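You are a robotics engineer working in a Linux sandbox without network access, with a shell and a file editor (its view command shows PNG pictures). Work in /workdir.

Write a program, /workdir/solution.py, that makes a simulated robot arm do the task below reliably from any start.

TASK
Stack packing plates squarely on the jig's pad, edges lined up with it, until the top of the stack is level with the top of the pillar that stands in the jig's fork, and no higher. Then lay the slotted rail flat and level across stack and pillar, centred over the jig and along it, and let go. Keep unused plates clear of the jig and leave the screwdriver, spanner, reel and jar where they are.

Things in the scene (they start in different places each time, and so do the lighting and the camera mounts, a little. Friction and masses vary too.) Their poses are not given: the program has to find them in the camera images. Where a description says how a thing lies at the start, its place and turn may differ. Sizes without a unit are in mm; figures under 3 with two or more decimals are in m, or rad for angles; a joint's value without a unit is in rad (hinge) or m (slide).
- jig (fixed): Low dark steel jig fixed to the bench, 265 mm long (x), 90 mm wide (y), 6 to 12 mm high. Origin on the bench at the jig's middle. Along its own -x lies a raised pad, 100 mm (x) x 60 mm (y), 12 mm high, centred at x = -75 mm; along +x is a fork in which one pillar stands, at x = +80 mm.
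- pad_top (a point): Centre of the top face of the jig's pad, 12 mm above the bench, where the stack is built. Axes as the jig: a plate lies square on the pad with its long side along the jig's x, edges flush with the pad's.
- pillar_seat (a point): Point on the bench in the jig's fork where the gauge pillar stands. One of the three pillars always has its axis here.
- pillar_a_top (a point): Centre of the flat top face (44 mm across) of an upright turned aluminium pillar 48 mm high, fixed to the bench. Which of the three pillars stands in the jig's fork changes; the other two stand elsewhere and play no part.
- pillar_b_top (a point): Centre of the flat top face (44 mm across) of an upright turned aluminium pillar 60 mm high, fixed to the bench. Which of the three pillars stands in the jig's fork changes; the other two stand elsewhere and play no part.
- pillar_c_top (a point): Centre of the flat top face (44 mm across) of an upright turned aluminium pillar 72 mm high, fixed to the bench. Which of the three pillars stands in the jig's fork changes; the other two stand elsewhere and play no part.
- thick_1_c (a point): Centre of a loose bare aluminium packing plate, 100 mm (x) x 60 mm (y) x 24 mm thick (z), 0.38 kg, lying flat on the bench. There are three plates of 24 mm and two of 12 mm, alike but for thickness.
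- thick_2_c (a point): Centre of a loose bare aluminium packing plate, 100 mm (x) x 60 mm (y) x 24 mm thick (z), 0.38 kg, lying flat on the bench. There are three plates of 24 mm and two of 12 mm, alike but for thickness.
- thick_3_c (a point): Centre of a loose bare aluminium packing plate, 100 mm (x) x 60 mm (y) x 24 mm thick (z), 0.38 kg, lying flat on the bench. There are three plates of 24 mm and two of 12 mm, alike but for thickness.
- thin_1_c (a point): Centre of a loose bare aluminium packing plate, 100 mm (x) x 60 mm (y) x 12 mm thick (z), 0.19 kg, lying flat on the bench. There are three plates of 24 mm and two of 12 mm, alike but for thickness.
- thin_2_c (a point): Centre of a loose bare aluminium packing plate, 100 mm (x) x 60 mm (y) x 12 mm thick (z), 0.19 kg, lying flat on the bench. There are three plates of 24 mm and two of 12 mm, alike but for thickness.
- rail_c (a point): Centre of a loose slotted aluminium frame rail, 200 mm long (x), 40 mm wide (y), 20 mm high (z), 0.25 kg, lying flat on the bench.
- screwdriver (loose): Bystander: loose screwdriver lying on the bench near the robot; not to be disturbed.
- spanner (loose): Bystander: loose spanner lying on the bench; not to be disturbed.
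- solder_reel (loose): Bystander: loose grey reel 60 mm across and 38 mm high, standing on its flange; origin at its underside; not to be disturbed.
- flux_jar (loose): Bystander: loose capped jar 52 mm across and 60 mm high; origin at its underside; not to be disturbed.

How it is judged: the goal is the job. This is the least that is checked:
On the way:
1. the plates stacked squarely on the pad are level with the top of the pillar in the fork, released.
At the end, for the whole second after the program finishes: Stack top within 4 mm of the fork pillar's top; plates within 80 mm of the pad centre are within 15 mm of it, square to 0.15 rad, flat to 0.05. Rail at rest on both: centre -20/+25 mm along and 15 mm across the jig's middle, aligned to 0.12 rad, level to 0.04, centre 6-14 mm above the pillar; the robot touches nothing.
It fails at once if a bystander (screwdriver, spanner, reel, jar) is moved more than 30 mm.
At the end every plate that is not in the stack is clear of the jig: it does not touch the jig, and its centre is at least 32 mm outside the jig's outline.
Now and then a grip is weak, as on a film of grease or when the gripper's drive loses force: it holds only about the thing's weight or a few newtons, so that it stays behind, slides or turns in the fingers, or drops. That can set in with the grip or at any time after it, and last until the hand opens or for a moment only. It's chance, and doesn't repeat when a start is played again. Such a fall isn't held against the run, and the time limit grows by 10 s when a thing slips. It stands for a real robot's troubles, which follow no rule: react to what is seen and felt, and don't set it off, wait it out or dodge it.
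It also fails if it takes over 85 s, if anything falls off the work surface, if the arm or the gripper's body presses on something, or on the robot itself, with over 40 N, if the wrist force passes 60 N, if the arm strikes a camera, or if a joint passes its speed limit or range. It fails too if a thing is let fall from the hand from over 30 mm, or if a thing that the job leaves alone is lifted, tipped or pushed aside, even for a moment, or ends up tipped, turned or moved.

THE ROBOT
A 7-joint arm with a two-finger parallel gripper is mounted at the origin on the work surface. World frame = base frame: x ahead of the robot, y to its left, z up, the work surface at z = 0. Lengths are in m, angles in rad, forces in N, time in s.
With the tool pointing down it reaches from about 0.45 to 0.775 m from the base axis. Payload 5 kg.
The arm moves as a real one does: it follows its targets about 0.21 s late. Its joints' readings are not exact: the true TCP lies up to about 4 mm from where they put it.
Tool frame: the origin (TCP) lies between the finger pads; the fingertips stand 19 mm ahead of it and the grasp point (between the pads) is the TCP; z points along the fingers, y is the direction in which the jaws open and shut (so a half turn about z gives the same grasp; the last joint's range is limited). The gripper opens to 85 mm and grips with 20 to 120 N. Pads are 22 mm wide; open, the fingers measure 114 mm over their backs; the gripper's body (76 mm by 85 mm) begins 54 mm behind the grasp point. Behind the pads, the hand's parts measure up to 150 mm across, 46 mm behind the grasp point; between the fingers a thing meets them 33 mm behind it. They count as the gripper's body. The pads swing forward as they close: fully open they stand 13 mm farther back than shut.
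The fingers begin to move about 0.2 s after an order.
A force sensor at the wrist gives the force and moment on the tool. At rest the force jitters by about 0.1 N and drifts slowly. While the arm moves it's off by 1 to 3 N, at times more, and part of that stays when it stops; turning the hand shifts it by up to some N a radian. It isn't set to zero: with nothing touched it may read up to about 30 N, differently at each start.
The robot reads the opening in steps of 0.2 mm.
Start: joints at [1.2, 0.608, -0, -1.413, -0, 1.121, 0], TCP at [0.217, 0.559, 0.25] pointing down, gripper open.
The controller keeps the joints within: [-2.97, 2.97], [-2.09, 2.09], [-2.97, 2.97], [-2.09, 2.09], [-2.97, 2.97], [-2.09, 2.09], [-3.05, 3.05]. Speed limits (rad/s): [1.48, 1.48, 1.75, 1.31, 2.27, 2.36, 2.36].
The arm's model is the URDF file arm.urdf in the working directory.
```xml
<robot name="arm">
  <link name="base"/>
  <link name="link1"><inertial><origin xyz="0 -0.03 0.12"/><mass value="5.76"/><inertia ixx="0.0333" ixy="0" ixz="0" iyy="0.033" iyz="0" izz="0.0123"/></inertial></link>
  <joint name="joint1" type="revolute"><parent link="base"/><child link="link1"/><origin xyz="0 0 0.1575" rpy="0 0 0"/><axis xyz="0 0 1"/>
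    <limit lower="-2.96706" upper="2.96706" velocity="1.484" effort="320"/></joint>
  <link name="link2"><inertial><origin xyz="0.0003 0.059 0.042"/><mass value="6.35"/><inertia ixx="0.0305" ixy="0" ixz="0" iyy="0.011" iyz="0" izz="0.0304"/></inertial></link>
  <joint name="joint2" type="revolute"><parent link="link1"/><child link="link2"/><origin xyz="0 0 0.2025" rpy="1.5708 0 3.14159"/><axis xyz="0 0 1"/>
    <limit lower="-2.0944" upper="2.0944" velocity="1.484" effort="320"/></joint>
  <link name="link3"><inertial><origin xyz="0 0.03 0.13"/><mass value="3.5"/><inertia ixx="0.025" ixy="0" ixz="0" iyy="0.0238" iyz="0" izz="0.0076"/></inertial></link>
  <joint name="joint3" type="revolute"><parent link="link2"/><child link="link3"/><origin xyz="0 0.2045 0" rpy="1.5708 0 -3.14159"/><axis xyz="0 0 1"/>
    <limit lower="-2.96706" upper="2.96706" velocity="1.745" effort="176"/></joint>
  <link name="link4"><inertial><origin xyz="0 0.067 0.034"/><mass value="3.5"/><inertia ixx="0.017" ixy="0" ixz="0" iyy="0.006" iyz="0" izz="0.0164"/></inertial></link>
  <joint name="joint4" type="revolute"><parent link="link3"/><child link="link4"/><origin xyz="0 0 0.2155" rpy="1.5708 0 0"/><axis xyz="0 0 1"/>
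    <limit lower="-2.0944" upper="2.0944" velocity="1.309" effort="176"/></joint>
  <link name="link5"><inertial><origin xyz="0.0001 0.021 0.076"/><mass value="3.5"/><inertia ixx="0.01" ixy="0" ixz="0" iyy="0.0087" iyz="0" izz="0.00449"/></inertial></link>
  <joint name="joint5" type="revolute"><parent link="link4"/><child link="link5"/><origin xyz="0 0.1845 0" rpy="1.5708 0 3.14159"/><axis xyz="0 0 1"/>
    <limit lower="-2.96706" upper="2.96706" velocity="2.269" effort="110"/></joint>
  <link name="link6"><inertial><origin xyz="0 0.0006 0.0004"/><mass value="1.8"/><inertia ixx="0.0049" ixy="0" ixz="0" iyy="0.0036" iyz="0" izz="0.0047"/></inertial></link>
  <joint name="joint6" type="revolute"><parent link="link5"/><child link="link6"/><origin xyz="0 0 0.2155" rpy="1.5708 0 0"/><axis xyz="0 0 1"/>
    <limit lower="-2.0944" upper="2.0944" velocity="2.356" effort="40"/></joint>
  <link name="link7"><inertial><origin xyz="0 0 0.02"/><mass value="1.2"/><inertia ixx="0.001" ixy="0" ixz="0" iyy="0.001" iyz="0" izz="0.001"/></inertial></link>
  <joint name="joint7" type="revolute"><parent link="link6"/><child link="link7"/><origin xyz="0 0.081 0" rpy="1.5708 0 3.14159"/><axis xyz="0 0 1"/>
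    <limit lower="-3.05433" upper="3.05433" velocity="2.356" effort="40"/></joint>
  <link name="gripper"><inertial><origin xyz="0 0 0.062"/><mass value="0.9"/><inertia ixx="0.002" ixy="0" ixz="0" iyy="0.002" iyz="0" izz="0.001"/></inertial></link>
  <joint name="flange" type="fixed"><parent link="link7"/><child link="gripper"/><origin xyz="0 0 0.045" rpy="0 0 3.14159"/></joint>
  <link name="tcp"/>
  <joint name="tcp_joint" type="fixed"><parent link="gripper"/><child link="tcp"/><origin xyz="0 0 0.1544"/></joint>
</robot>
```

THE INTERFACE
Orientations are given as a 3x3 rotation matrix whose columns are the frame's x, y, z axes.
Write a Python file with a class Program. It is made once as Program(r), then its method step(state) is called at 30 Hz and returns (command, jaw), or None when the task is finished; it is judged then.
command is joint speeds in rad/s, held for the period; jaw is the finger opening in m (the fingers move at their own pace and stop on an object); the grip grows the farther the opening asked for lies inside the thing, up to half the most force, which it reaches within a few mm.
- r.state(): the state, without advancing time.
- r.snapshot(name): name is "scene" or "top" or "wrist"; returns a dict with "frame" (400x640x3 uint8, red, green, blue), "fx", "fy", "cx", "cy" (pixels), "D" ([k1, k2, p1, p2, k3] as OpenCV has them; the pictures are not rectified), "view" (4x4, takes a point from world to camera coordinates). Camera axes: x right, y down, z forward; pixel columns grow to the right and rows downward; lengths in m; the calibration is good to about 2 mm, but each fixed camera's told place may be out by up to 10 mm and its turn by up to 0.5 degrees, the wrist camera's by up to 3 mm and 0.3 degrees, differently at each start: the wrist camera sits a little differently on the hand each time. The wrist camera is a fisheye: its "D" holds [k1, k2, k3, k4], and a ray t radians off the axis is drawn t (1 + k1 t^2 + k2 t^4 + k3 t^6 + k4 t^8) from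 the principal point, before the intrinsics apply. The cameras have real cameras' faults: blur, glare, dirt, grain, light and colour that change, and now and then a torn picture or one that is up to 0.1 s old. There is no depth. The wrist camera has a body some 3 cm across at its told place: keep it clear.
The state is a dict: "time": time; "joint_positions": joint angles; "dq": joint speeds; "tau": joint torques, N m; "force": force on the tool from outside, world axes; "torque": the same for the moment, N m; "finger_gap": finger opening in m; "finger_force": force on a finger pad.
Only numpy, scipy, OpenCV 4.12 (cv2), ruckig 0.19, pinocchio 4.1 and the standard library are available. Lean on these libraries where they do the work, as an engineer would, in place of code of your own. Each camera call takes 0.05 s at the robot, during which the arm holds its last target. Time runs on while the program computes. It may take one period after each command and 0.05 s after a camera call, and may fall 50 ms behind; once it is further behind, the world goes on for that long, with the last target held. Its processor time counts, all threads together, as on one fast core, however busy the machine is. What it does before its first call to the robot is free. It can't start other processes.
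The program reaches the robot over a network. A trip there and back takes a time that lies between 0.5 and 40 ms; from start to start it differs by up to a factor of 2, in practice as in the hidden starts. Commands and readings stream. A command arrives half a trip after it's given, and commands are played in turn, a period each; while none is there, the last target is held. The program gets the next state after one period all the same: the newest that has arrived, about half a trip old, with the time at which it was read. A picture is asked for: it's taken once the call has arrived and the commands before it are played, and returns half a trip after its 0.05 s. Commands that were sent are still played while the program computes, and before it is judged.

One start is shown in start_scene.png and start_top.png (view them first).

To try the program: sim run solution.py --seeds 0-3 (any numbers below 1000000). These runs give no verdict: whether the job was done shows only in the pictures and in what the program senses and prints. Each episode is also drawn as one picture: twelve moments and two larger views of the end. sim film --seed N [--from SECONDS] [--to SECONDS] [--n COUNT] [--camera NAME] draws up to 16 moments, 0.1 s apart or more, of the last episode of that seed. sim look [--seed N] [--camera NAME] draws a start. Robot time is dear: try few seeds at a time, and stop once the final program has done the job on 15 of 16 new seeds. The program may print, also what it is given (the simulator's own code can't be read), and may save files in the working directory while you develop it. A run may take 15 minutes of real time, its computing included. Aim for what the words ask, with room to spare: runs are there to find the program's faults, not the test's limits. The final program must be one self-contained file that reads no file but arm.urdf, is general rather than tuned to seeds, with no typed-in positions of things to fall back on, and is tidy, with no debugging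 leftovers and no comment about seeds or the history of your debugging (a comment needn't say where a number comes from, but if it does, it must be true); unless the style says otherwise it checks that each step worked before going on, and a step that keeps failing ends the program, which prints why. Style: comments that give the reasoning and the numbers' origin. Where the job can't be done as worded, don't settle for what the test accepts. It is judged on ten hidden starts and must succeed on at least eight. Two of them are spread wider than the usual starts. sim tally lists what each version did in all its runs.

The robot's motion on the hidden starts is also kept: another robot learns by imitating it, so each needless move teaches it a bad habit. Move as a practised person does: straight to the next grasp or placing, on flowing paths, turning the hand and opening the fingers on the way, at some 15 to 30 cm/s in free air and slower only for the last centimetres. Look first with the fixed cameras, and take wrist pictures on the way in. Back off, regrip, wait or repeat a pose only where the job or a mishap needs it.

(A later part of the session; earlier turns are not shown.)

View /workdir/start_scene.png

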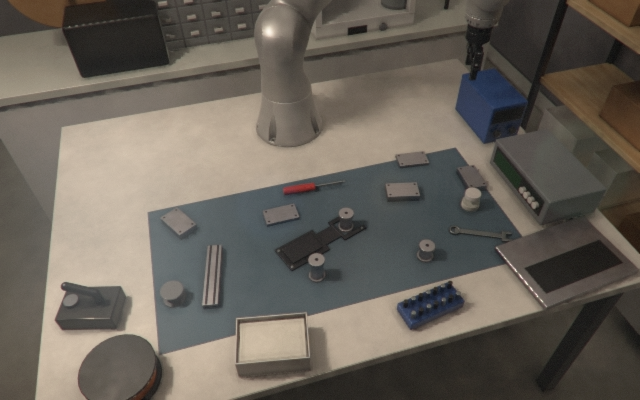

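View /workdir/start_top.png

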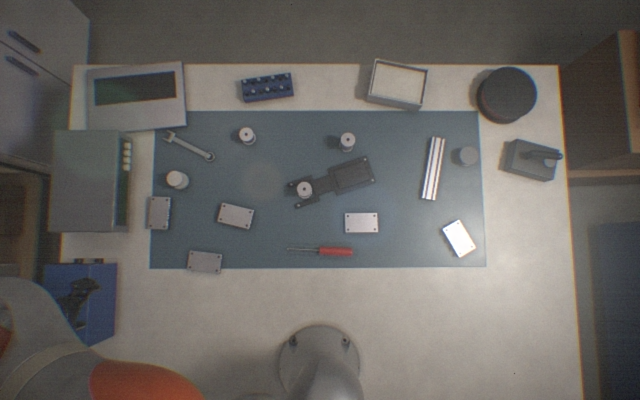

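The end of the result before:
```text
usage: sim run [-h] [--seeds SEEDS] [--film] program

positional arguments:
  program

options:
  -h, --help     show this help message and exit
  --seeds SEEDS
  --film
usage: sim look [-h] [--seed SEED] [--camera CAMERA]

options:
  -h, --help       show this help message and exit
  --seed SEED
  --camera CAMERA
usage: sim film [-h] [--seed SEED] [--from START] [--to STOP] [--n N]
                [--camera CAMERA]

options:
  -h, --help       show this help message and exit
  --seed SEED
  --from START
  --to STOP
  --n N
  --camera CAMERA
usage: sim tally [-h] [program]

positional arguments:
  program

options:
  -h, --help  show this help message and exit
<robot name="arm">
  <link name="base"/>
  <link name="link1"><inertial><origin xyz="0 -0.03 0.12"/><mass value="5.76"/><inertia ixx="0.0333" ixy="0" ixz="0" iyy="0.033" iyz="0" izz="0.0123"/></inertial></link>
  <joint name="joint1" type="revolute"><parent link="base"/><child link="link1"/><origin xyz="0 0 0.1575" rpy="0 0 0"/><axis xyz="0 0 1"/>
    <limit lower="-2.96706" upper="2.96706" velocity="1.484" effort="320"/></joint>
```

```bash
cd /workdir; mkdir -p data; cat > grab.py <<'E'
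import numpy as np, pickle, time, os
class Program:
    def __init__(s,r):
        s.r=r; s.n=0
    def step(s,st):
        d={'st':st}
        for c in ('top','scene','wrist'):
            d[c]=[s.r.snapshot(c) for i in range(3 if c!='wrist' else 1)]
        d['st2']=s.r.state()
        k=len(os.listdir('data'))
        name='data/g%d.pkl'%time.time_ns()
        pickle.dump(d,open(name,'wb'))
        print(name,st,d['st2']['time'])
        for c in ('top','scene','wrist'):
            print(c,{k:v for k,v in d[c][0].items() if k!='frame'})
        return None
E
time sim run grab.py --seeds 0-1; ls data pics
```

```text
seed 0: ran (1.72 s)
  peaks (forces smoothed over 0.04 s; joint_speed as a share of its limit): {'wrist_N': 0.04, 'joint_speed': 0.0}
  printed:
    data/g1799214019772309992.pkl {'time': 0.0, 'joint_positions': array([ 1.19999704e+00,  6.07798562e-01,  5.70539576e-06, -1.41319842e+00,
           -1.53746278e-07,  1.12059108e+00,  5.81174077e-06]), 'dq': array([-0.00305549, -0.00146093, -0.00271768, -0.00039755,  0.00157204,
            0.0052929 ,  0.00029279]), 'tau': array([-4.44466673e-03, -5.83724844e+01, -4.69706194e-01,  2.38884948e+01,
           -6.42315196e-01, -6.61375303e-03,  6.61163328e-03]), 'force': array([  4.48363321,   8.54728622, -14.31222221]), 'torque': array([ 0.20565867, -0.26481502, -0.09549957]), 'finger_force': 0.0, 'finger_gap': 0.085444} 0.425
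    top {'fx': 391.58, 'fy': 391.13, 'cx': 319.92, 'cy': 198.51, 'D': array([-0.05389,  0.05909, -0.00084,  0.00067, -0.01916]), 'view': array([[-0.01017309, -0.99994698,  0.00159237, -0.006011  ],
           [-0.99169429,  0.00988492, -0.12823698,  0.51974521],
           [ 0.12821444, -0.00288371, -0.99174228,  1.14778598],
           [ 0.        ,  0.        ,  0.        ,  1.        ]])}
    scene {'fx': 507.1111111111111, 'fy': 507.1111111111111, 'cx': 324.72222222222223, 'cy': 212.83333333333334, 'D': array([-0.0007,  0.    ,  0.    ,  0.    ,  0.    ]), 'view': array([[ 0.31058129,  0.9505261 ,  0.00627699, -0.16218183],
           [ 0.70080469, -0.22451426, -0.67710127, -0.29712602],
           [-0.64219316,  0.21469393, -0.73586307,  1.85297017],
           [ 0.        ,  0.        ,  0.        ,  1.        ]])}
    wrist {'fx': 152.5, 'fy': 152.2, 'cx': 320.5, 'cy': 197.15, 'D': array([ 0.1013, -0.0175,  0.    ,  0.    ]), 'view': array([[ 9.31880794e-01, -3.62764101e-01,  6.26993420e-04,
             1.89404891e-02],
           [-3.44597095e-01, -8.84670014e-01,  3.14025171e-01,
             5.28599002e-01],
           [-1.13362377e-01, -2.92850086e-01, -9.49414450e-01,
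             5.67646143e-01],
           [ 0.00000000e+00,  0.00000000e+00,  0.00000000e+00,
             1.00000000e+00]])}
seed 1: ran (1.72 s)
  peaks (forces smoothed over 0.04 s; joint_speed as a share of its limit): {'wrist_N': 0.04, 'joint_speed': 0.0}
  printed:
    data/g1799214019676306024.pkl {'time': 0.0, 'joint_positions': array([ 1.20000068e+00,  6.07801898e-01,  6.29251707e-07, -1.41320204e+00,
            8.74476706e-07,  1.12060071e+00, -1.38275917e-06]), 'dq': array([-0.00260605, -0.00031952,  0.00314613,  0.00226131,  0.00195784,
            0.00295996,  0.00117332]), 'tau': array([-3.47082302e-03, -5.83652381e+01, -4.66222623e-01,  2.38971208e+01,
           -6.35860264e-01, -3.83065769e-03,  6.49817536e-03]), 'force': array([ 1.25342225, -8.19846951, -3.69195158]), 'torque': array([-0.0873616 ,  0.02346864, -0.09734041]), 'finger_force': 0.0, 'finger_gap': 0.085444} 0.4167
    top {'fx': 391.58, 'fy': 391.13, 'cx': 319.92, 'cy': 198.51, 'D': array([-0.05389,  0.05909, -0.00084,  0.00067, -0.01916]), 'view': array([[-0.01986858, -0.99978364, -0.00615773,  0.01864271],
           [-0.99028934,  0.02052676, -0.13749793,  0.51044629],
           [ 0.13759458,  0.00336605, -0.99048291,  1.16362565],
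           [ 0.        ,  0.        ,  0.        ,  1.        ]])}
    scene {'fx': 507.1111111111111, 'fy': 507.1111111111111, 'cx': 324.72222222222223, 'cy': 212.83333333333334, 'D': array([-0.0007,  0.    ,  0.    ,  0.    ,  0.    ]), 'view': array([[ 0.33160229,  0.94337303,  0.00934054, -0.18042318],
           [ 0.68579627, -0.23423962, -0.68906841, -0.30140885],
           [-0.64786063,  0.23490237, -0.7246361 ,  1.83149389],
           [ 0.        ,  0.        ,  0.        ,  1.        ]])}
    wrist {'fx': 152.5, 'fy': 152.2, 'cx': 320.5, 'cy': 197.15, 'D': array([ 0.1013, -0.0175,  0.    ,  0.    ]), 'view': array([[ 9.31880848e-01, -3.62763961e-01,  6.26906511e-04,
             1.89436707e-02],
           [-3.44596859e-01, -8.84669876e-01,  3.14025820e-01,
             5.28599364e-01],
           [-1.13362645e-01, -2.92850678e-01, -9.49414236e-01,
             5.67644506e-01],
           [ 0.00000000e+00,  0.00000000e+00,  0.00000000e+00,
             1.00000000e+00]])}
2 run
data:
g1799214019676306024.pkl
g1799214019772309992.pkl

pics:

real	0m4.408s
user	0m0.019s
sys	0m0.008s
```

```bash
cd /workdir; rm data/*; cat > grab.py <<'E'
import numpy as np, pickle, time, os
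class Program:
    def __init__(s,r):
        s.r=r
    def step(s,st):
        d={'st':st}
        for c in ('top','scene','wrist'):
            d[c]=[s.r.snapshot(c) for i in range(3 if c!='wrist' else 1)]
        name='data/g%d.pkl'%time.time_ns()
        pickle.dump(d,open(name,'wb'))
        print(name)
        return None
E
sim run grab.py --seeds 0-15 > g.log; python3 - <<'E'
import re,os
t=open('g.log').read()
for s,n in re.findall(r'seed (\d+):.*?(data/g\d+.pkl)',t,re.S): os.rename(n,f'data/s{s}.pkl')
import pickle,cv2,numpy as np
for c in ('top','scene','wrist'):
  for g in range(2):
    ims=[pickle.load(open(f'data/s{s}.pkl','rb'))[c][0]['frame'][...,::-1] for s in range(g*8,g*8+8)]+[np.zeros((400,640,3),np.uint8)]
    cv2.imwrite(f'm_{c}{g}.png',np.vstack([np.hstack(ims[i*3:i*3+3]) for i in range(3)]))
E
ls data pics
```

View /workdir/m_top0.png

View /workdir/m_top1.png

View /workdir/m_scene0.png

View /workdir/m_wrist0.png

```text
data:
s0.pkl
s1.pkl
s10.pkl
s11.pkl
s12.pkl
s13.pkl
s14.pkl
s15.pkl
s2.pkl
s3.pkl
s4.pkl
s5.pkl
s6.pkl
s7.pkl
s8.pkl
s9.pkl

pics:
```

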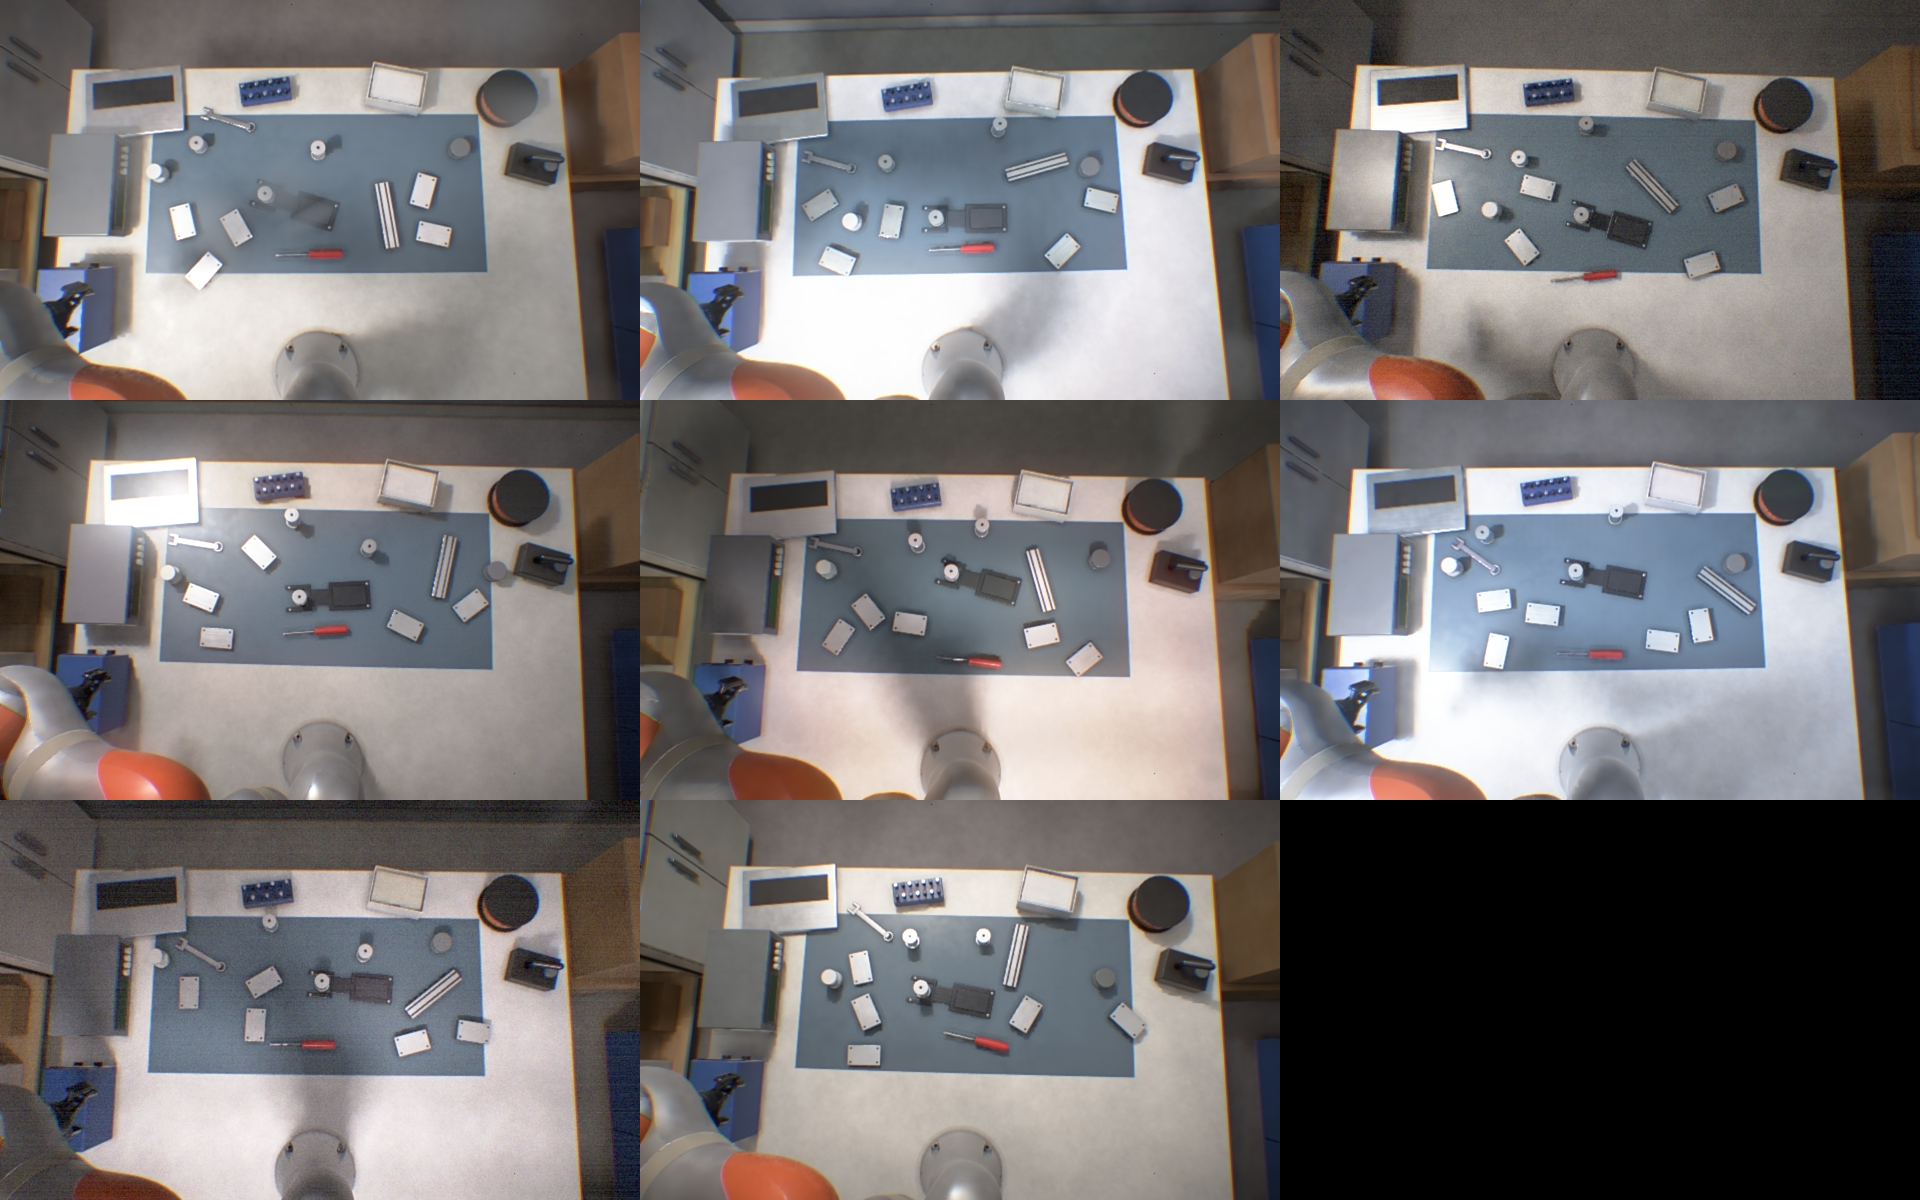

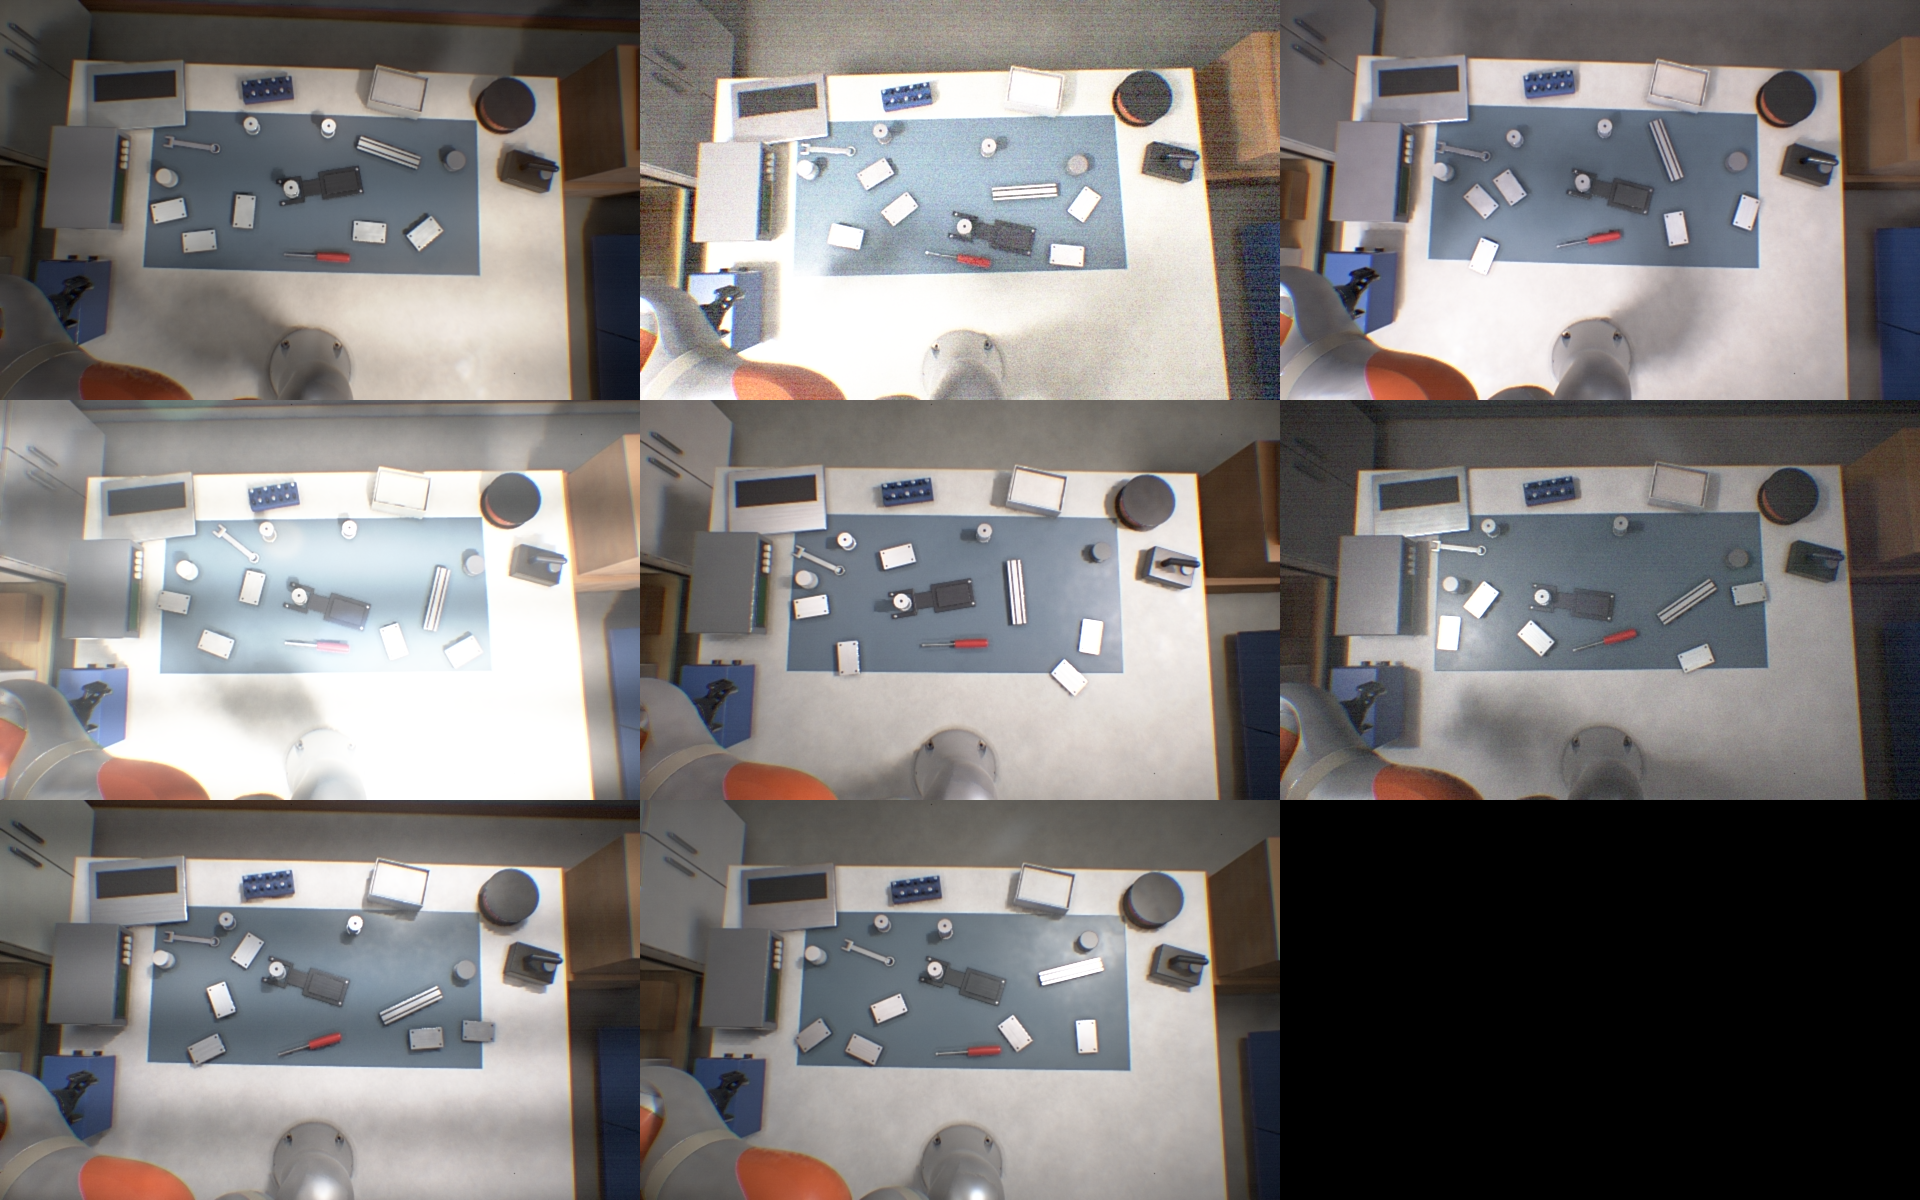

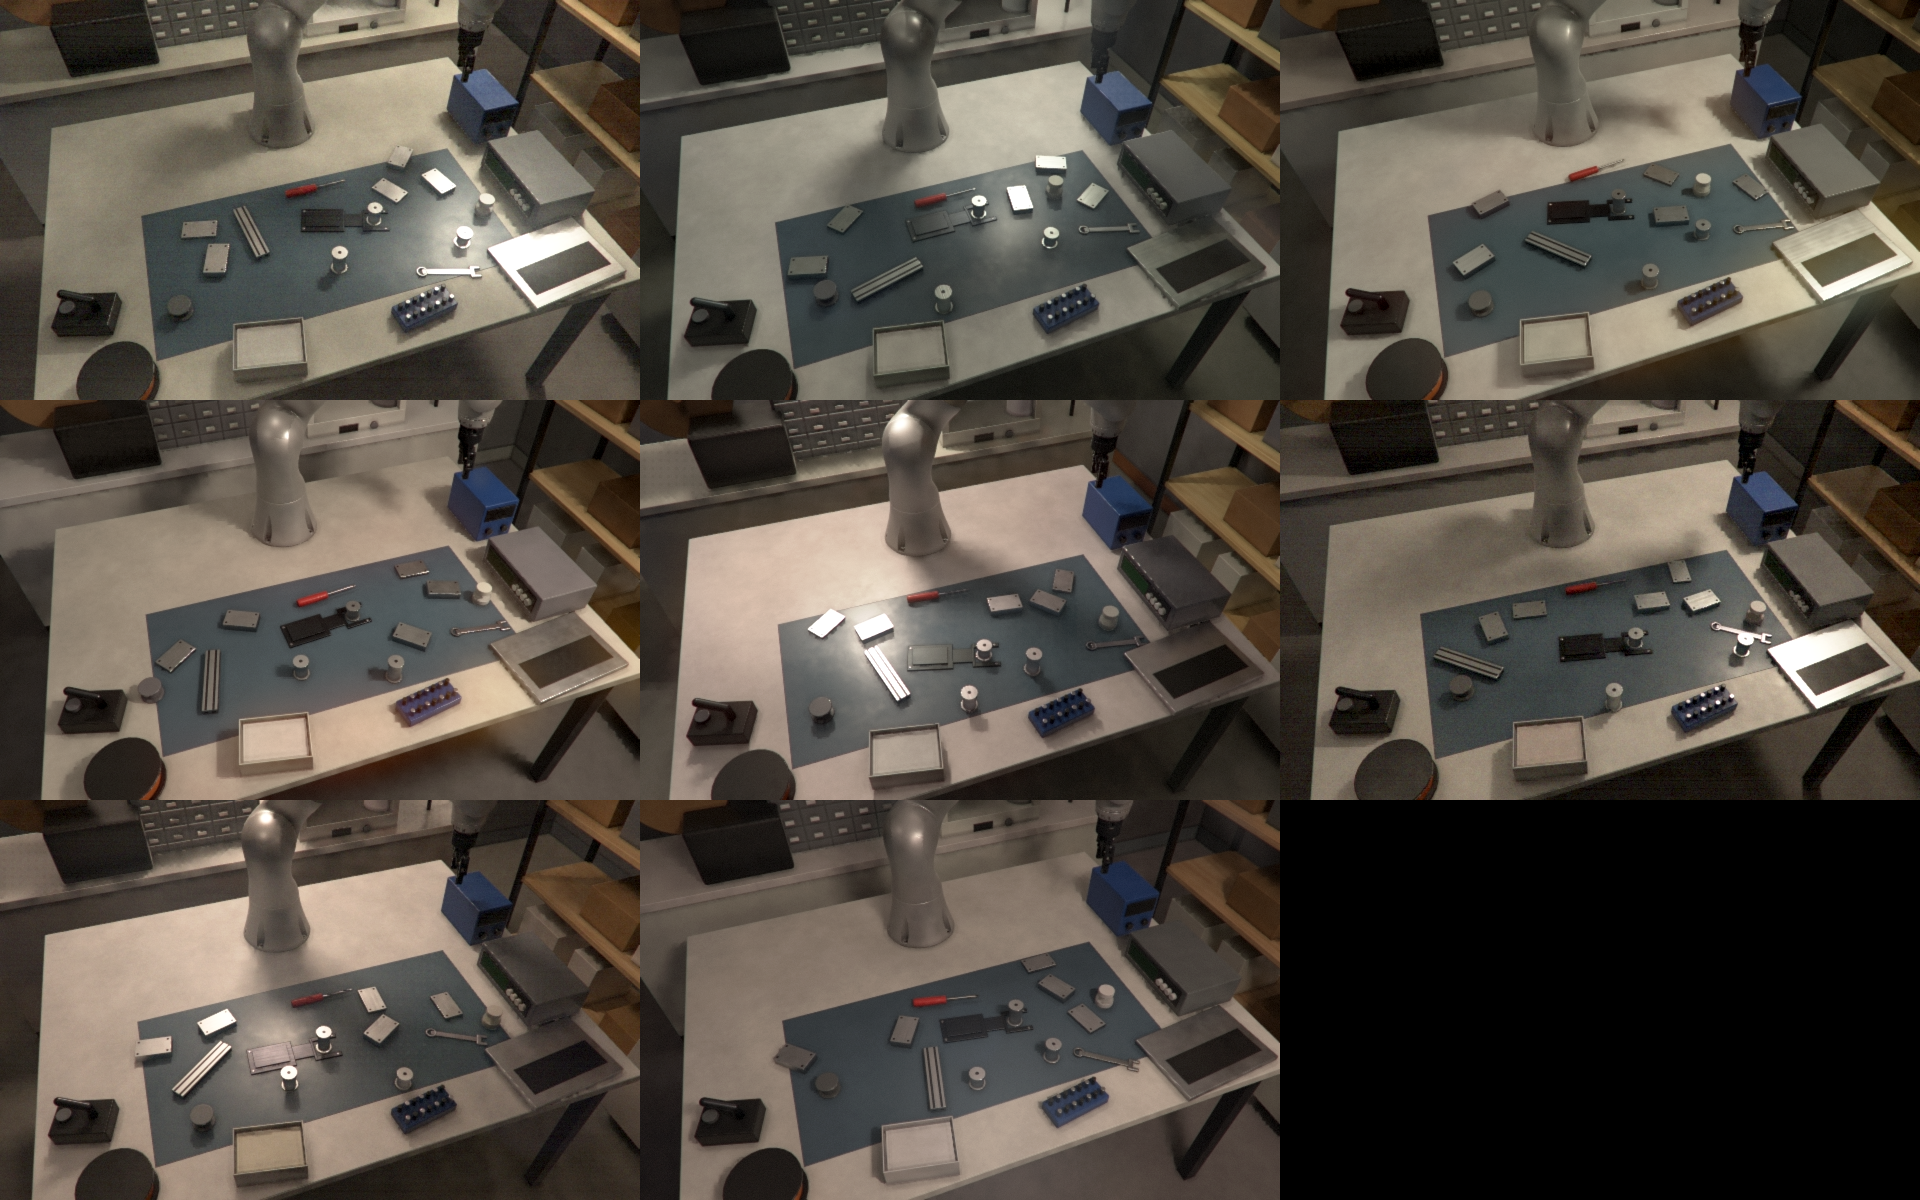

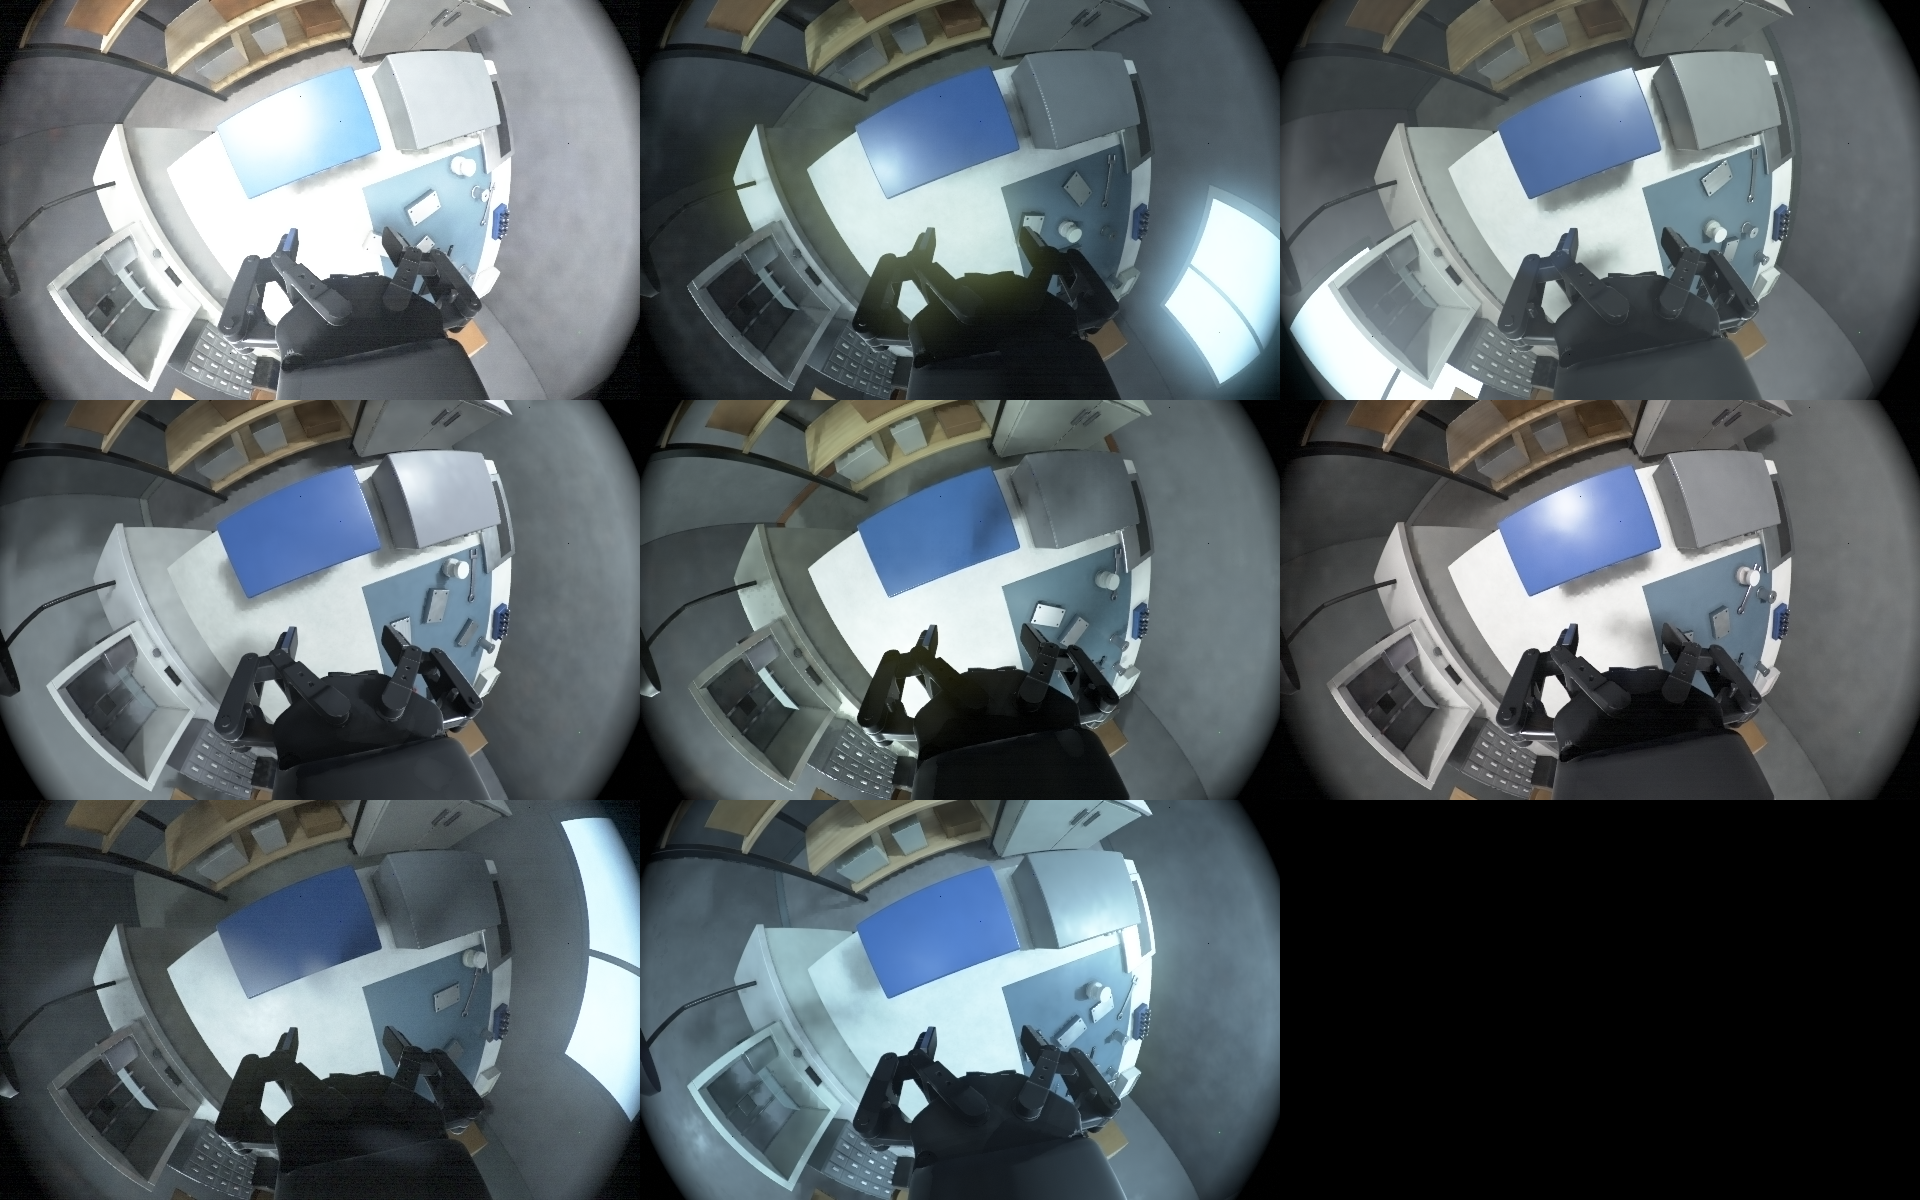

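```bash
cd /workdir; cat > u.py <<'E'
import pickle,cv2,numpy as np
def load(s): return pickle.load(open(f'data/s{s}.pkl','rb'))
def proj(c,P):
    P=np.asarray(P,float); V=c['view']; p=P@V[:3,:3].T+V[:3,3]; D=c['D']
    if len(D)==4:
        r=np.hypot(p[...,0],p[...,1])+1e-12; t=np.arctan2(r,p[...,2]); t2=t*t
        k=t*(1+t2*(D[0]+t2*(D[1]+t2*(D[2]+t2*D[3]))))/r
        x,y=p[...,0]*k,p[...,1]*k
    else:
        a,b=p[...,0]/p[...,2],p[...,1]/p[...,2]; r2=a*a+b*b
        k=1+r2*(D[0]+r2*(D[1]+r2*D[4]))
        x=a*k+2*D[2]*a*b+D[3]*(r2+2*a*a); y=b*k+D[2]*(r2+2*b*b)+2*D[3]*a*b
    return np.stack([c['fx']*x+c['cx'],c['fy']*y+c['cy']],-1)
def ortho(c,img,z,x0=.25,x1=.9,y0=-.6,y1=.6,res=.001):
    X,Y=np.meshgrid(np.arange(x1,x0,-res),np.arange(y1,y0,-res),indexing='ij')
    uv=proj(c,np.stack([X,Y,X*0+z],-1)).astype(np.float32)
    return cv2.remap(img,uv[...,0],uv[...,1],cv2.INTER_CUBIC)
E
python3 - <<'E'
from u import *
rows=[]
for s in (0,4,11):
    d=load(s); r=[]
    for c in ('top','scene'):
        im=np.median([k['frame'] for k in d[c]],0).astype(np.uint8)
        r.append(ortho(d[c][0],im,0.02,res=.00125)[...,::-1])
    rows.append(np.hstack(r))
cv2.imwrite('a.png',np.vstack(rows))
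for c in ('top','scene','wrist'): print(np.linalg.inv(d[c][0]['view']).round(4))
d=load(7); im=np.median([k['frame'] for k in d['scene']],0).astype(np.uint8)
a=cv2.resize(im[140:340,120:520,::-1],None,fx=4,fy=4,interpolation=cv2.INTER_CUBIC)
im=np.median([k['frame'] for k in d['top']],0).astype(np.uint8)
b=cv2.resize(im[100:290,130:530,::-1],None,fx=4,fy=4,interpolation=cv2.INTER_CUBIC)
cv2.imwrite('b.png',np.vstack([cv2.convertScaleAbs(a,alpha=1.6),b]))
E
```

View /workdir/a.png

View /workdir/b.png

```text
[[-0.0051 -0.9917  0.1285  0.3526]
 [-0.9999  0.0069  0.0134 -0.0053]
 [-0.0142 -0.1284 -0.9916  1.235 ]
 [ 0.      0.      0.      1.    ]]
[[ 2.9040e-01  7.0210e-01 -6.5020e-01  1.4426e+00]
 [ 9.5690e-01 -2.1400e-01  1.9620e-01 -2.9290e-01]
 [-1.4000e-03 -6.7920e-01 -7.3400e-01  1.1454e+00]
 [ 0.0000e+00  0.0000e+00  0.0000e+00  1.0000e+00]]
[[ 9.319e-01 -3.446e-01 -1.134e-01  2.288e-01]
 [-3.628e-01 -8.847e-01 -2.929e-01  6.407e-01]
 [ 6.000e-04  3.140e-01 -9.494e-01  3.729e-01]
 [ 0.000e+00  0.000e+00  0.000e+00  1.000e+00]]
```

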